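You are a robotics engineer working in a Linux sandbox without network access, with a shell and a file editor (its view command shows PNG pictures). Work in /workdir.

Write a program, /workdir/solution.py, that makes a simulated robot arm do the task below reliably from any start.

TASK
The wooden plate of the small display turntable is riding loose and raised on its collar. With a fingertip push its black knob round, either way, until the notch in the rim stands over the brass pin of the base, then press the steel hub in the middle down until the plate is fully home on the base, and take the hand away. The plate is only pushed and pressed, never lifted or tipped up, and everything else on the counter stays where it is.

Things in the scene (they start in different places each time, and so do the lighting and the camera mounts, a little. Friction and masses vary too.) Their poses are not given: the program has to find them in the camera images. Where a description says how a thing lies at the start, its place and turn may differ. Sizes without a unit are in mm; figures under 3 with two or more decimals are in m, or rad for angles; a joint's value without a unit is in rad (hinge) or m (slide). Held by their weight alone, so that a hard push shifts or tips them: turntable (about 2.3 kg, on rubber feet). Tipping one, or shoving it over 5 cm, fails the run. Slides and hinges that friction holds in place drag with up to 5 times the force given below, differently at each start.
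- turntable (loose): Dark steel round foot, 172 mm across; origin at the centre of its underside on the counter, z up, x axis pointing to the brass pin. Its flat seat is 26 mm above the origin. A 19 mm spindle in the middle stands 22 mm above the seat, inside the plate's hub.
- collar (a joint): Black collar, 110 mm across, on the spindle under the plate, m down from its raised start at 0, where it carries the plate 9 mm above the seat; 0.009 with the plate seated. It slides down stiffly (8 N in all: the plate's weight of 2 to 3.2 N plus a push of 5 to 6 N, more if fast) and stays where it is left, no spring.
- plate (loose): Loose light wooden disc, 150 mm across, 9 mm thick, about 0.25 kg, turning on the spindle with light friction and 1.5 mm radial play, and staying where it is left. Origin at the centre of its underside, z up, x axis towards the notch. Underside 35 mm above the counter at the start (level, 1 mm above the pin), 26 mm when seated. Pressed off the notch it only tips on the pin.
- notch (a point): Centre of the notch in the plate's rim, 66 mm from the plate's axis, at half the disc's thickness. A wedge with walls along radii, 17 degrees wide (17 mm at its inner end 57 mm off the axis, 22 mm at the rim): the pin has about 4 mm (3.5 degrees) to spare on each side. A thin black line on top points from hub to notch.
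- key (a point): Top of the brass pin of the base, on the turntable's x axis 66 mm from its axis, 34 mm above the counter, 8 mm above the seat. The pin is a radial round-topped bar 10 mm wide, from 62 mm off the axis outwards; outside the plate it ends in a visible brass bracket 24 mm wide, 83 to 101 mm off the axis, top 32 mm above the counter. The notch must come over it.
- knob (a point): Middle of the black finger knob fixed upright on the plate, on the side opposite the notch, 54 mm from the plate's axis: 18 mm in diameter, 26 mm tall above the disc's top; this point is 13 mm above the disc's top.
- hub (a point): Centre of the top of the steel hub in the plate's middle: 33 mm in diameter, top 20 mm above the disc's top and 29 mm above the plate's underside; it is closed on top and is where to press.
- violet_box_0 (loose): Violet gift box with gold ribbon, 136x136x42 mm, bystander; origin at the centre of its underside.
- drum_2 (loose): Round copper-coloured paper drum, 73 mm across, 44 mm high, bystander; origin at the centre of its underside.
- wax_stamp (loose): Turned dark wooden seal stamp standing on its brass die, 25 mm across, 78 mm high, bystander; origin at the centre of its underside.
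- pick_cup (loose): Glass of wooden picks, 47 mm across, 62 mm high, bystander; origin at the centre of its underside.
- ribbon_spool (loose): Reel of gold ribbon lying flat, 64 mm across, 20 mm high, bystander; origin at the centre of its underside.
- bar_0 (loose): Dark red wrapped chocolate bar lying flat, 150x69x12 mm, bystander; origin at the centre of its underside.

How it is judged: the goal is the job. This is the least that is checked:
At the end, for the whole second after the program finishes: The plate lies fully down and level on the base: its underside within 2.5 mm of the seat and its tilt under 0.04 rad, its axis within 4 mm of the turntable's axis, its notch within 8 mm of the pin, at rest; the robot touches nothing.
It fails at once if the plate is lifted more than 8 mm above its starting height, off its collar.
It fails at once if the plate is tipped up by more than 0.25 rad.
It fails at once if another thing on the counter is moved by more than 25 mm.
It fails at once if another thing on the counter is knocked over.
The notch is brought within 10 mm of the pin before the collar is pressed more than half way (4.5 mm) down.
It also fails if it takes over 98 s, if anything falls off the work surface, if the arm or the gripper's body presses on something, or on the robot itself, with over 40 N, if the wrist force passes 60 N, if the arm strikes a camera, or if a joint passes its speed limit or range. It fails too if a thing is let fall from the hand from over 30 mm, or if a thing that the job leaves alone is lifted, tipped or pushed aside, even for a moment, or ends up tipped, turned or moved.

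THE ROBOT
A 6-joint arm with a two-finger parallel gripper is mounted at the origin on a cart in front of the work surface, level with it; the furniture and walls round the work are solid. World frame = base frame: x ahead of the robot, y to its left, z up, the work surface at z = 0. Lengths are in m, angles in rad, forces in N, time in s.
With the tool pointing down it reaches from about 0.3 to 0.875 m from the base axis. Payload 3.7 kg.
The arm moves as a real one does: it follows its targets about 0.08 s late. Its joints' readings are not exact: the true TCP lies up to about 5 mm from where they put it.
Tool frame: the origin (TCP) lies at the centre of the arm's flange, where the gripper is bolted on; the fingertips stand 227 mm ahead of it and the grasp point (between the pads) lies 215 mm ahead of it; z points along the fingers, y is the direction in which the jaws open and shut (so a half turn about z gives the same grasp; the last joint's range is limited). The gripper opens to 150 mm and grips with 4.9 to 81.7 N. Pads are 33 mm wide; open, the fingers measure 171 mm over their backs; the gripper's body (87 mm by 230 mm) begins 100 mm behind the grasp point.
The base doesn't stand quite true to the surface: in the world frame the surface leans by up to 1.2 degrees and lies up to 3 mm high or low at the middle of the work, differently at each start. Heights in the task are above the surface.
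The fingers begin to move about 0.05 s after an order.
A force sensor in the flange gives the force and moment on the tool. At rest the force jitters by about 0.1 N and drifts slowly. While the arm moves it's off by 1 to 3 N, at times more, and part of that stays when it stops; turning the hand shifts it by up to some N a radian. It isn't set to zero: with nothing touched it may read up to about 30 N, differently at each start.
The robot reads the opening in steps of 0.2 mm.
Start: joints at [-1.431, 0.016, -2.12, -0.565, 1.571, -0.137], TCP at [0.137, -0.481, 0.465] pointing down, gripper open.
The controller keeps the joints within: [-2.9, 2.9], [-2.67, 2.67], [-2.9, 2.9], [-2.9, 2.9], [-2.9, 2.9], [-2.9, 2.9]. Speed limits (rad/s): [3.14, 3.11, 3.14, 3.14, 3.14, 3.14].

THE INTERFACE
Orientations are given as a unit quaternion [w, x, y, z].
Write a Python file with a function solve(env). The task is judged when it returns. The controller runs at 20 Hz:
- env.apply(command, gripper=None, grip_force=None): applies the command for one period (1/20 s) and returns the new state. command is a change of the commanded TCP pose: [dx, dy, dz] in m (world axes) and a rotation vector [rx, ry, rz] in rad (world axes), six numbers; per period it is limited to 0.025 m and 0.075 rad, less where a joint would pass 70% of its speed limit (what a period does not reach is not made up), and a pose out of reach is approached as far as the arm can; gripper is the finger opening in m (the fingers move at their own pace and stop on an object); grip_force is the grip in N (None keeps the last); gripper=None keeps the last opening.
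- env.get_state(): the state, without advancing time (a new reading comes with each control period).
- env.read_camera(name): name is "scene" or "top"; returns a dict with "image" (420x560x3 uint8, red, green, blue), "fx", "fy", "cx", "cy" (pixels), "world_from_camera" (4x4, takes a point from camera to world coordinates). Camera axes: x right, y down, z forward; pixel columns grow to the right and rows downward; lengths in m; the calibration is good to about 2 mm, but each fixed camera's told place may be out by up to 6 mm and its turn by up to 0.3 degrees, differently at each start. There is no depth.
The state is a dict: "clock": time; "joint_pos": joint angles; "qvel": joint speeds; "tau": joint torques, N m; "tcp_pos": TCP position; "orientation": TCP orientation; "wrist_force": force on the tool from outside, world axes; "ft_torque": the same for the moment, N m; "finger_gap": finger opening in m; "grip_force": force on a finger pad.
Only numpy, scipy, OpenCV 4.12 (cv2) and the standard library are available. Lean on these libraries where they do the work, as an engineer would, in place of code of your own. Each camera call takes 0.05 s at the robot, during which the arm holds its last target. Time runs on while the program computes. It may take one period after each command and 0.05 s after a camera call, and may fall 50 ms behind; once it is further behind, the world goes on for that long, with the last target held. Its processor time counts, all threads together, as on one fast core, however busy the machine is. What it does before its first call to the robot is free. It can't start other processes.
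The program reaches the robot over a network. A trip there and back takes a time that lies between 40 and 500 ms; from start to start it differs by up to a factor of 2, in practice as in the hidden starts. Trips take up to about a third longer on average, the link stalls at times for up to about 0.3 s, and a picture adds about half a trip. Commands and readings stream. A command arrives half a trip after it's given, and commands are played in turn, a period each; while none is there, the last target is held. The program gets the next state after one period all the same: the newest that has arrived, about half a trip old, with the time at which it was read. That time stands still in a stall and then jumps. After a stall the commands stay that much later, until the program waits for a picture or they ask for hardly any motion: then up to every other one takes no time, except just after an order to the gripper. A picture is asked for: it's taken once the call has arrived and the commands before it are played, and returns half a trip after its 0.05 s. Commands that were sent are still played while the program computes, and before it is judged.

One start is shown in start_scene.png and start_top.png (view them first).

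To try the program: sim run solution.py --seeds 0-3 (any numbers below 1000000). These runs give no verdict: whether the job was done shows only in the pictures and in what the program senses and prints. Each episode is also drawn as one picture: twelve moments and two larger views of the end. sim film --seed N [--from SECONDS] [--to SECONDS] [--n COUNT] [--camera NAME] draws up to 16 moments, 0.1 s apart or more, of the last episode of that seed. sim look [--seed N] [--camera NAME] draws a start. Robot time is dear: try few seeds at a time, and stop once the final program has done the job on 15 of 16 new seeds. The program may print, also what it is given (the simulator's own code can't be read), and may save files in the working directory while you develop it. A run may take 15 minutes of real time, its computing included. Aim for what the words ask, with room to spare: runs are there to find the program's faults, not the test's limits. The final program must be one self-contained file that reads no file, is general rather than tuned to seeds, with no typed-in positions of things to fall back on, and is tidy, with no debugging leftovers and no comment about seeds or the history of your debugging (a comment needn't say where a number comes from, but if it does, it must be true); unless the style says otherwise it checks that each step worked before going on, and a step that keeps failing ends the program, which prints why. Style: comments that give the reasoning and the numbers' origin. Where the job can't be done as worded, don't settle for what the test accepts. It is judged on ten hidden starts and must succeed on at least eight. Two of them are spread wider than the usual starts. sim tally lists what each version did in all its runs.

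View /workdir/start_scene.png

View /workdir/start_top.png

```bash
cd /workdir; ls -la; sim --help; nproc; python3 -c "import cv2,scipy,numpy;print(cv2.__version__,scipy.__version__,numpy.__version__)"
```

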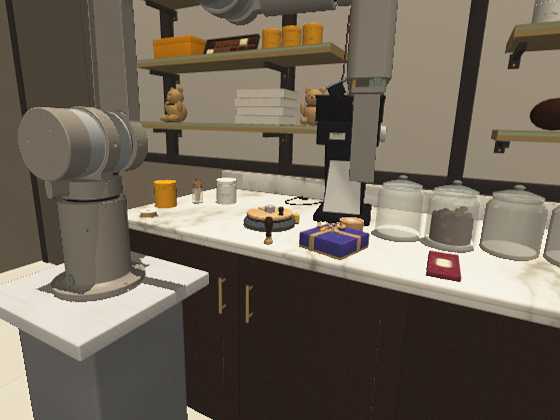

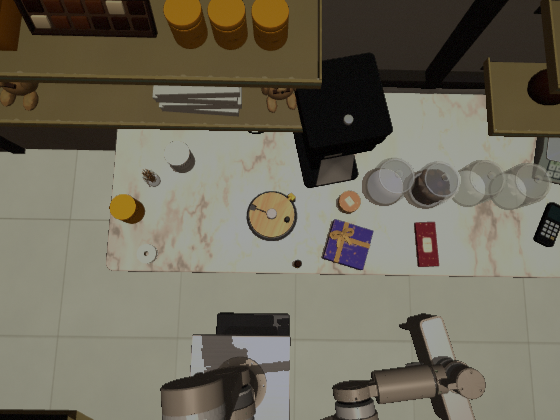

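```text
total 612
drwxr-xr-x  3 agent agent   4096 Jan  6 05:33 .
drwxr-xr-x 23 root  root    4096 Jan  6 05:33 ..
drwxr-xr-x  2 agent agent   4096 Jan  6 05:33 pics
-rw-r--r--  1 agent agent 336659 Jan  1  1970 start_scene.png
-rw-r--r--  1 agent agent 271061 Jan  1  1970 start_top.png
usage: sim [-h] {run,look,film,tally} ...

positional arguments:
  {run,look,film,tally}

options:
  -h, --help            show this help message and exit
4
4.12.0 1.16.1 2.3.5
```

```bash
cd /workdir; sim run --help; sim look --help; sim film --help; ls pics
python3 -c "
import cv2
a=cv2.imread('start_top.png')[175:255,232:312];b=cv2.imread('start_scene.png')[180:260,230:310]
cv2.imwrite('z.png',cv2.hconcat([cv2.resize(x,None,fx=9,fy=9,interpolation=cv2.INTER_NEAREST) for x in (a,b)]))"
```

View /workdir/z.png

```text
usage: sim run [-h] [--seeds SEEDS] [--film] program

positional arguments:
  program

options:
  -h, --help     show this help message and exit
  --seeds SEEDS
  --film
usage: sim look [-h] [--seed SEED] [--camera CAMERA]

options:
  -h, --help       show this help message and exit
  --seed SEED
  --camera CAMERA
usage: sim film [-h] [--seed SEED] [--from START] [--to STOP] [--n N]
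                [--camera CAMERA]

options:
  -h, --help       show this help message and exit
  --seed SEED
  --from START
  --to STOP
  --n N
  --camera CAMERA
```

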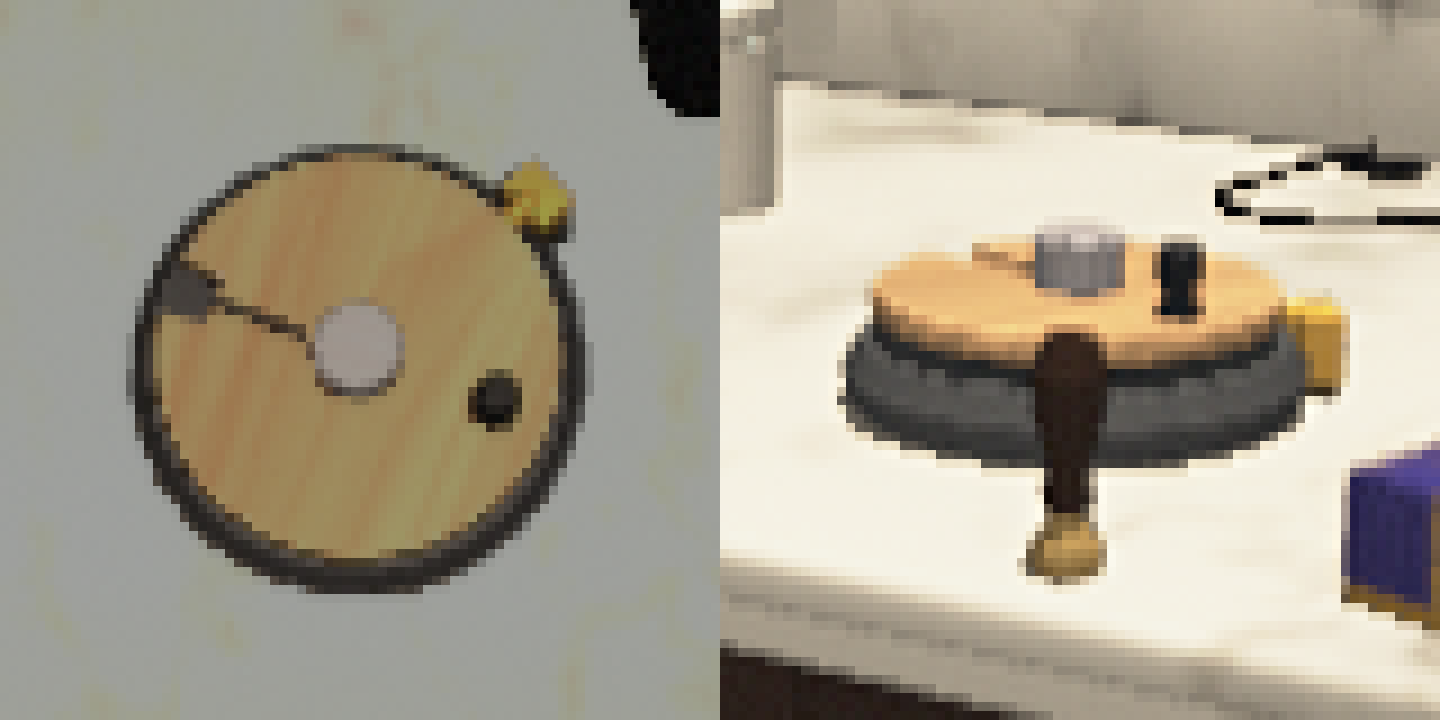

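```bash
cd /workdir; mkdir -p d; cat > probe.py <<'E'
import numpy as np, pickle, time, glob
def solve(env):
    s=env.get_state()
    out={'s':s}
    for n in('top','scene'):
        out[n]=env.read_camera(n)
    out['top2']=env.read_camera('top')
    print(s); 
    for n in('top','scene'):
        c=out[n];print(n,{k:v for k,v in c.items() if k!='image'})
    for i in range(3):
        print(env.apply([0]*6)['clock'])
    pickle.dump(out,open('d/p_%d.pkl'%int(abs(out['top']['world_from_camera'][0][3])*1e7),'wb'))
E
sim run probe.py --seeds 0-3; ls d pics; for s in 4 5 6 7 8 9 10 11; do sim look --seed $s --camera top; done
```

```text
seed 0: ran (2.29 s)
  peaks (forces smoothed over 0.04 s; joint_speed as a share of its limit): {'wrist_N': 0.03, 'joint_speed': 0.0}
  printed:
    {'clock': 0.0, 'joint_pos': array([-1.43079984,  0.01639878, -2.11962349, -0.56426973,  1.57080319,
           -0.1368026 ]), 'qvel': array([ 1.02268007e-03, -5.68177782e-04, -2.05612236e-03, -6.16244521e-04,
           -1.57431336e-03, -5.76201403e-05]), 'tau': array([-4.73657508e-02, -1.69860897e+01,  1.83509185e+01, -4.81620865e+00,
           -1.41494858e-02,  1.08338335e-02]), 'tcp_pos': array([ 0.13666485, -0.48099195,  0.46507389]), 'orientation': array([-3.39962881e-04,  7.97896513e-01, -6.02794265e-01, -3.36189510e-04]), 'wrist_force': array([ 2.50162114,  4.16335793, -6.93249471]), 'ft_torque': array([ 0.14415283, -0.02045229,  0.04118927]), 'grip_force': 0.0, 'finger_gap': 0.149919}
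    top {'fx': 414.54767601918934, 'fy': 414.54767601918934, 'cx': 283.43538817558925, 'cy': 209.6254750219688, 'world_from_camera': array([[ 2.61532393e-03, -9.87763169e-01,  1.55939351e-01,
             3.42477965e-01],
           [-9.99956835e-01, -1.19291998e-03,  9.21440678e-03,
            -1.21558657e-01],
           [-8.91562848e-03, -1.55956719e-01, -9.87723652e-01,
             1.37007949e+00],
           [ 0.00000000e+00,  0.00000000e+00,  0.00000000e+00,
             1.00000000e+00]])}
    scene {'fx': 341.4942690772454, 'fy': 341.4942690772454, 'cx': 276.3732038115672, 'cy': 204.88365747726593, 'world_from_camera': array([[ 0.44618701, -0.22325338,  0.86664588, -0.40697986],
           [-0.89396382, -0.06597307,  0.4432564 , -0.61855353],
           [-0.0417832 , -0.97252531, -0.22901677,  0.31528691],
           [ 0.        ,  0.        ,  0.        ,  1.        ]])}
    0.7167
    0.775
    0.8417
seed 1: ran (2.63 s)
  peaks (forces smoothed over 0.04 s; joint_speed as a share of its limit): {'wrist_N': 0.04, 'joint_speed': 0.0}
  printed:
    {'clock': 0.0, 'joint_pos': array([-1.43080629,  0.01618903, -2.12046896, -0.56427709,  1.57079499,
           -0.13679902]), 'qvel': array([-4.33092737e-04, -2.16478417e-03, -1.62220906e-03, -8.27599036e-05,
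            2.04686346e-03,  1.59127137e-03]), 'tau': array([  0.31947528, -20.99588209,  16.82173053,  -4.79437895,
             0.04148907,   0.02591123]), 'tcp_pos': array([ 0.13662925, -0.48076514,  0.46476634]), 'orientation': array([-5.58866012e-04,  7.97893332e-01, -6.02798144e-01, -5.61598677e-04]), 'wrist_force': array([ 0.44186246, -4.42875417, -1.80004077]), 'ft_torque': array([0.02146827, 0.00624495, 0.01415236]), 'grip_force': 0.0, 'finger_gap': 0.149919}
    top {'fx': 414.54767601918934, 'fy': 414.54767601918934, 'cx': 283.43538817558925, 'cy': 209.6254750219688, 'world_from_camera': array([[-0.01907179, -0.9931223 ,  0.11551784,  0.36437124],
           [-0.99980247,  0.01829745, -0.00776   , -0.11550455],
           [ 0.00559295, -0.11564302, -0.99327509,  1.36564171],
           [ 0.        ,  0.        ,  0.        ,  1.        ]])}
    scene {'fx': 341.4942690772454, 'fy': 341.4942690772454, 'cx': 276.3732038115672, 'cy': 204.88365747726593, 'world_from_camera': array([[ 0.45341884, -0.22839704,  0.86153708, -0.38548156],
           [-0.89122838, -0.10413693,  0.44143796, -0.59627253],
           [-0.0111053 , -0.96798259, -0.25077157,  0.336136  ],
           [ 0.        ,  0.        ,  0.        ,  1.        ]])}
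    1.025
    1.075
    1.1167
seed 2: ran (2.77 s)
  peaks (forces smoothed over 0.04 s; joint_speed as a share of its limit): {'wrist_N': 0.03, 'joint_speed': 0.0}
  printed:
    {'clock': 0.0, 'joint_pos': array([-1.43079452,  0.01621389, -2.12047462, -0.56427297,  1.5708036 ,
           -0.13679768]), 'qvel': array([-6.09553063e-04, -3.68989180e-03,  1.44157094e-03, -3.94099498e-05,
            1.49559280e-03, -1.16648760e-03]), 'tau': array([-1.31108259e-01, -2.07830943e+01,  1.69165265e+01, -4.81639771e+00,
           -1.76047699e-02, -2.03664826e-02]), 'tcp_pos': array([ 0.13663578, -0.48076668,  0.4647504 ]), 'orientation': array([-5.74136723e-04,  7.97896465e-01, -6.02793975e-01, -5.70826573e-04]), 'wrist_force': array([-0.19280411, -1.30967293, -6.07161903]), 'ft_torque': array([ 0.02597361, -0.09109279,  0.02074607]), 'grip_force': 0.0, 'finger_gap': 0.149919}
    top {'fx': 414.54767601918934, 'fy': 414.54767601918934, 'cx': 283.43538817558925, 'cy': 209.6254750219688, 'world_from_camera': array([[-0.02909318, -0.98738857,  0.15561938,  0.3231572 ],
           [-0.99935183,  0.03203416,  0.01642367, -0.14382355],
           [-0.02120168, -0.15504069, -0.98768055,  1.3901339 ],
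           [ 0.        ,  0.        ,  0.        ,  1.        ]])}
    scene {'fx': 341.4942690772454, 'fy': 341.4942690772454, 'cx': 276.3732038115672, 'cy': 204.88365747726593, 'world_from_camera': array([[ 0.45194643, -0.21152661,  0.86660309, -0.41288357],
           [-0.89200491, -0.09794369,  0.44128706, -0.61976526],
           [-0.00846565, -0.97245233, -0.23294807,  0.31557025],
           [ 0.        ,  0.        ,  0.        ,  1.        ]])}
    1.15
    1.2
    1.2167
seed 3: ran (2.74 s)
  peaks (forces smoothed over 0.04 s; joint_speed as a share of its limit): {'wrist_N': 0.03, 'joint_speed': 0.0}
  printed:
    {'clock': 0.0, 'joint_pos': array([-1.43079138,  0.0161886 , -2.11963974, -0.56427111,  1.57081501,
           -0.13679978]), 'qvel': array([-0.00092818, -0.00132654, -0.00019492,  0.00111673, -0.00035336,
           -0.00066545]), 'tau': array([-3.61262096e-01, -2.10251452e+01,  1.83109482e+01, -4.77456400e+00,
           -2.54757064e-02, -4.44111248e-03]), 'tcp_pos': array([ 0.13666341, -0.48094751,  0.46517035]), 'orientation': array([-2.75204953e-04,  7.97898246e-01, -6.02792041e-01, -2.62855100e-04]), 'wrist_force': array([2.10489138, 0.29956469, 0.79821769]), 'ft_torque': array([-0.01360534, -0.02546468,  0.02586684]), 'grip_force': 0.0, 'finger_gap': 0.149919}
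    top {'fx': 414.54767601918934, 'fy': 414.54767601918934, 'cx': 283.43538817558925, 'cy': 209.6254750219688, 'world_from_camera': array([[-0.01225186, -0.98722689,  0.15884885,  0.31583785],
           [-0.99987091,  0.01374705,  0.00831723, -0.13291446],
           [-0.0103947 , -0.15872644, -0.98726788,  1.38000979],
           [ 0.        ,  0.        ,  0.        ,  1.        ]])}
    scene {'fx': 341.4942690772454, 'fy': 341.4942690772454, 'cx': 276.3732038115672, 'cy': 204.88365747726593, 'world_from_camera': array([[ 0.47330518, -0.17521883,  0.86329634, -0.40850852],
           [-0.88037565, -0.12785015,  0.45671988, -0.60547008],
           [ 0.03034664, -0.97619296, -0.21477053,  0.30675768],
           [ 0.        ,  0.        ,  0.        ,  1.        ]])}
    1.125
    1.175
    1.2167
seed 0 drawn, picture: /workdir/pics/film_4_0.png
seed 1 drawn, picture: /workdir/pics/film_4_1.png
seed 2 drawn, picture: /workdir/pics/film_4_2.png
seed 3 drawn, picture: /workdir/pics/film_4_3.png
4 run
d:
p_3158378.pkl
p_3231571.pkl
p_3424779.pkl
p_3643712.pkl

pics:
film_4_0.png
film_4_1.png
film_4_2.png
film_4_3.png
picture: /workdir/pics/look_1.png
picture: /workdir/pics/look_2.png
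picture: /workdir/pics/look_3.png
picture: /workdir/pics/look_4.png
picture: /workdir/pics/look_5.png
picture: /workdir/pics/look_6.png
picture: /workdir/pics/look_7.png
picture: /workdir/pics/look_8.png
```

```bash
cd /workdir; python3 -c "
import cv2,pickle,glob,numpy as np
ims=[pickle.load(open(f,'rb'))['top']['image'][:,:,::-1] for f in sorted(glob.glob('d/p_*'))]+[cv2.imread('pics/look_%d.png'%i) for i in range(1,9)]
print([i.shape for i in ims])
ims=[cv2.resize(i,(560,420)) for i in ims]
cv2.imwrite('z.png',np.vstack([np.hstack(ims[i:i+3]) for i in range(0,12,3)]))"
```

View /workdir/z.png

View /workdir/pics/film_4_0.png

```text
[(420, 560, 3), (420, 560, 3), (420, 560, 3), (420, 560, 3), (420, 560, 3), (420, 560, 3), (420, 560, 3), (420, 560, 3), (420, 560, 3), (420, 560, 3), (420, 560, 3), (420, 560, 3)]
```

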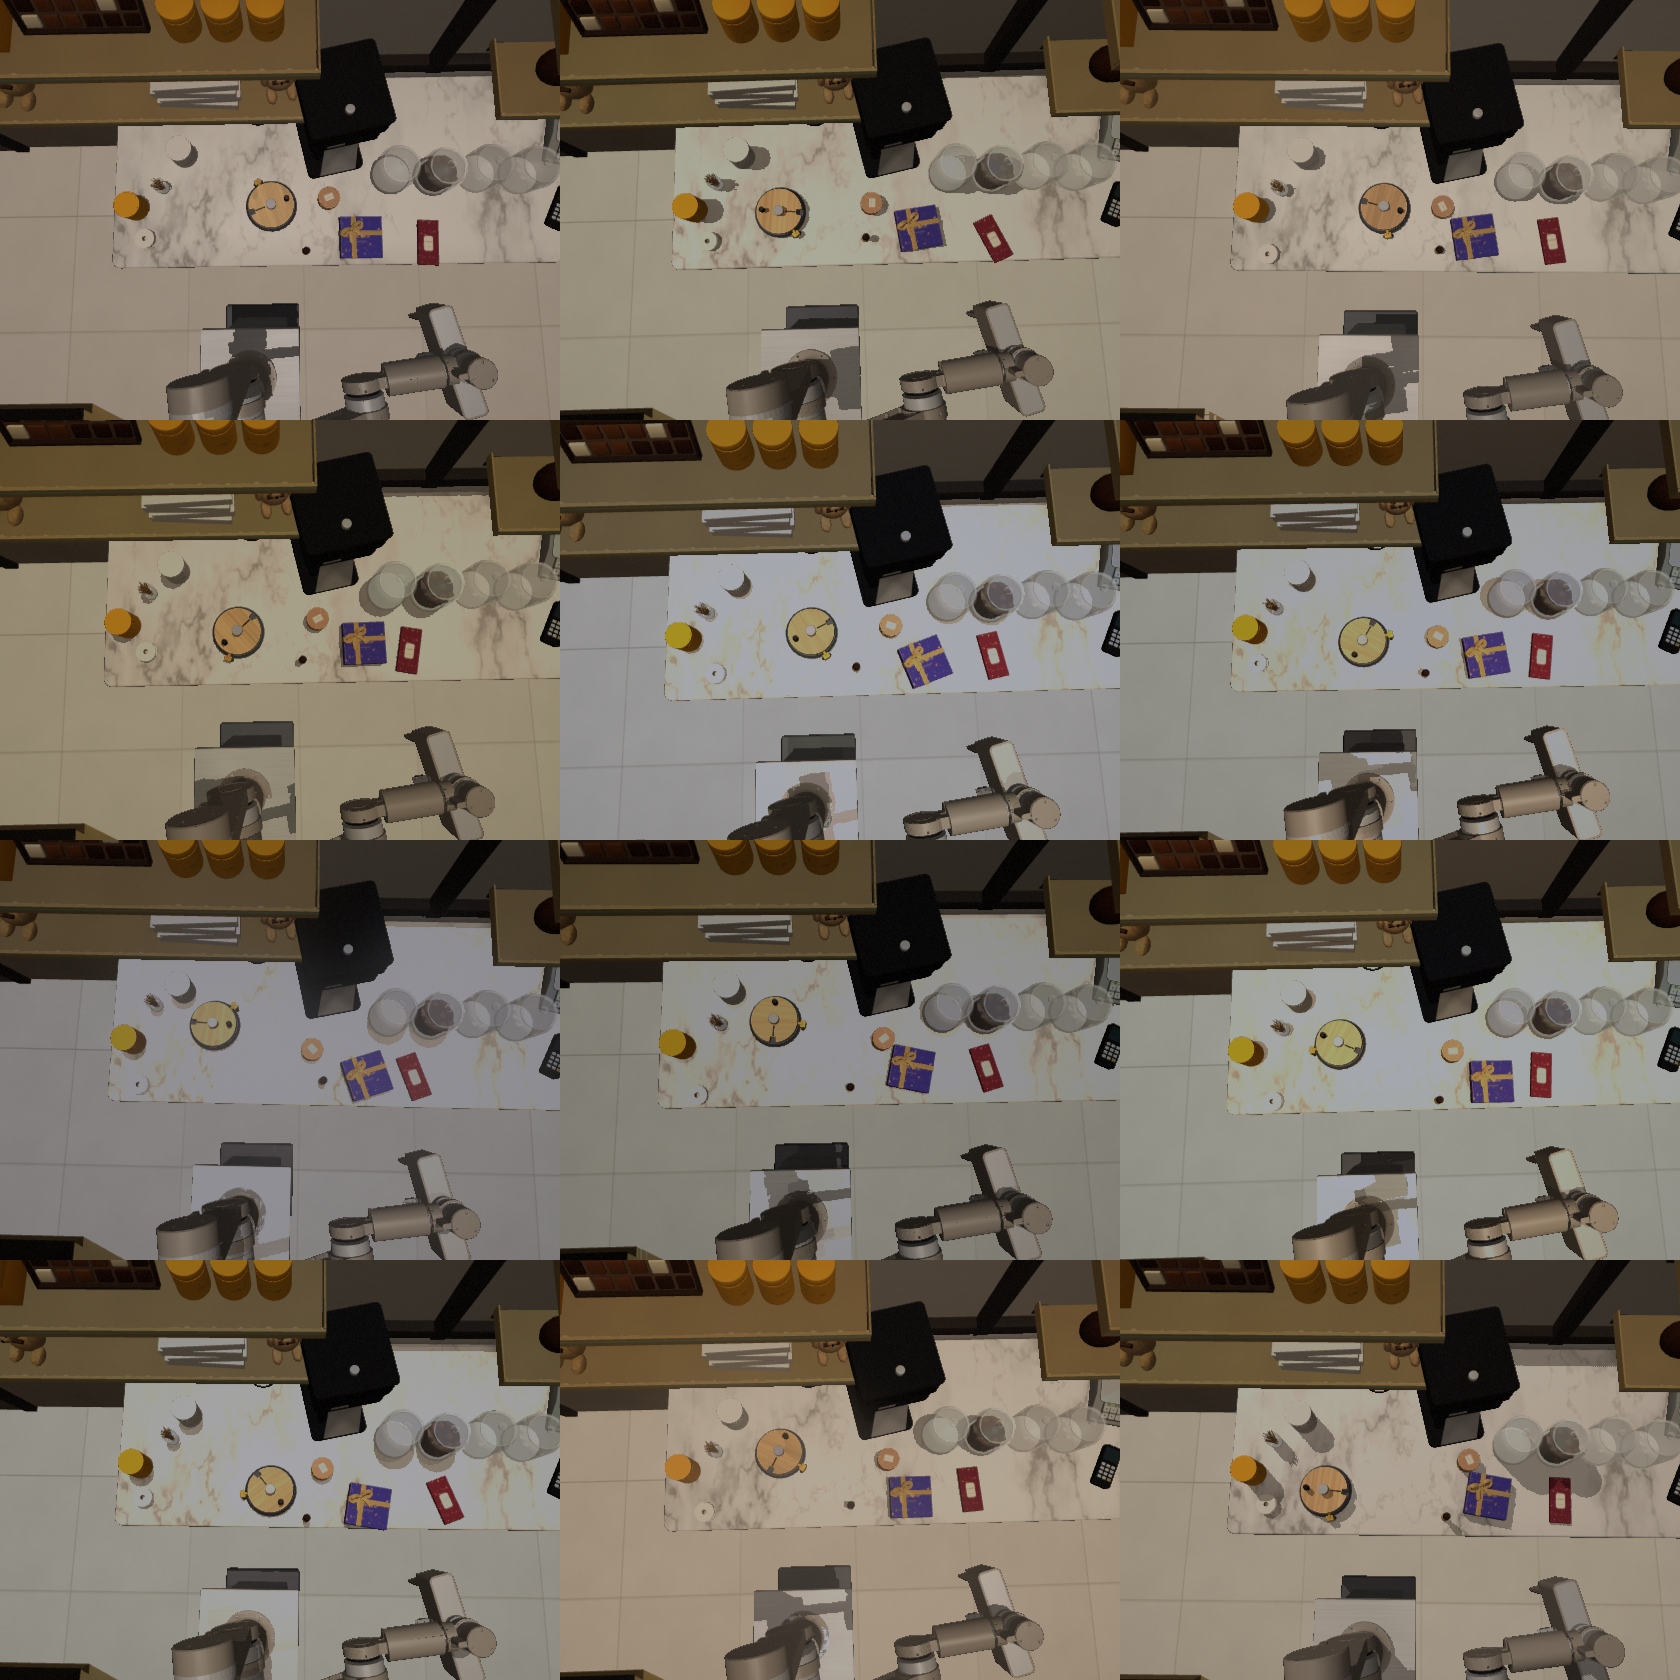

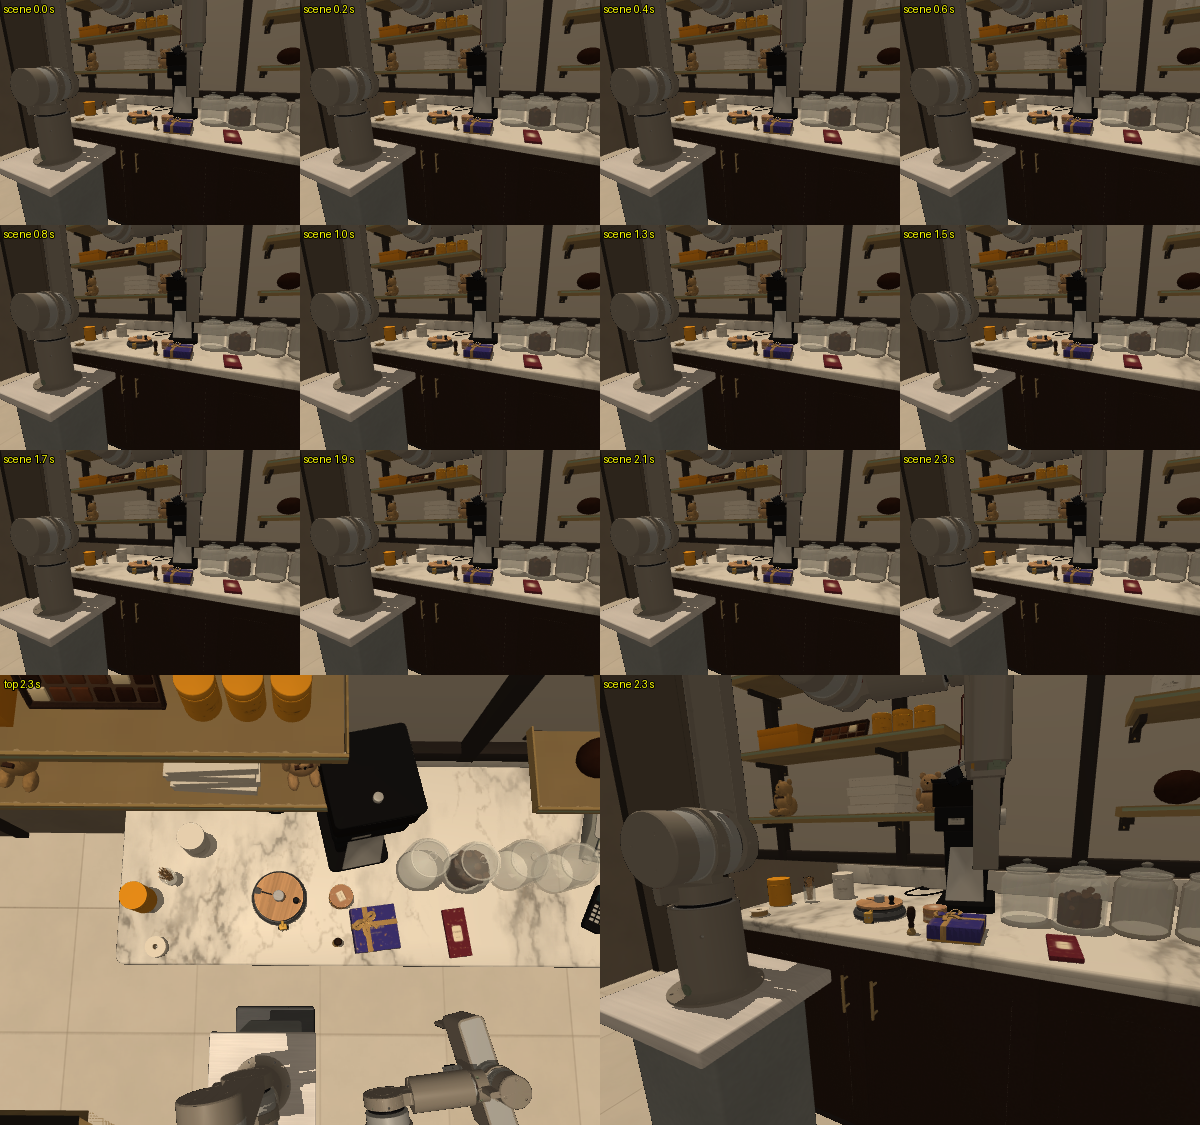

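```bash
cd /workdir; python3 -c "
import cv2,pickle,glob,numpy as np
P=[pickle.load(open(f,'rb')) for f in sorted(glob.glob('d/p_*'))]
ims=[p['top']['image'][:,:,::-1] for p in P]+[cv2.imread('pics/look_%d.png'%i) for i in range(1,9)]
C=[(271,205),(220,212),(264,207),(238,212),(251,212),(243,221),(214,184),(215,181),(219,203),(270,230),(220,192),(205,230)]
z=[cv2.resize(i[y-38:y+38,x-38:x+38],None,fx=6,fy=6,interpolation=0) for i,(x,y) in zip(ims,C)]
cv2.imwrite('z.png',np.vstack([np.hstack(z[i:i+4]) for i in range(0,12,4)]))
print(np.std(P[0]['top']['image'].astype(float)-P[0]['top2']['image']))
cv2.imwrite('z2.png',np.vstack([cv2.resize(P[2][n]['image'][:300,:,::-1],None,fx=2.5,fy=2.5) for n in('top','scene')]))
"
```

View /workdir/z.png

View /workdir/z2.png

```text
1.258176550085264
```

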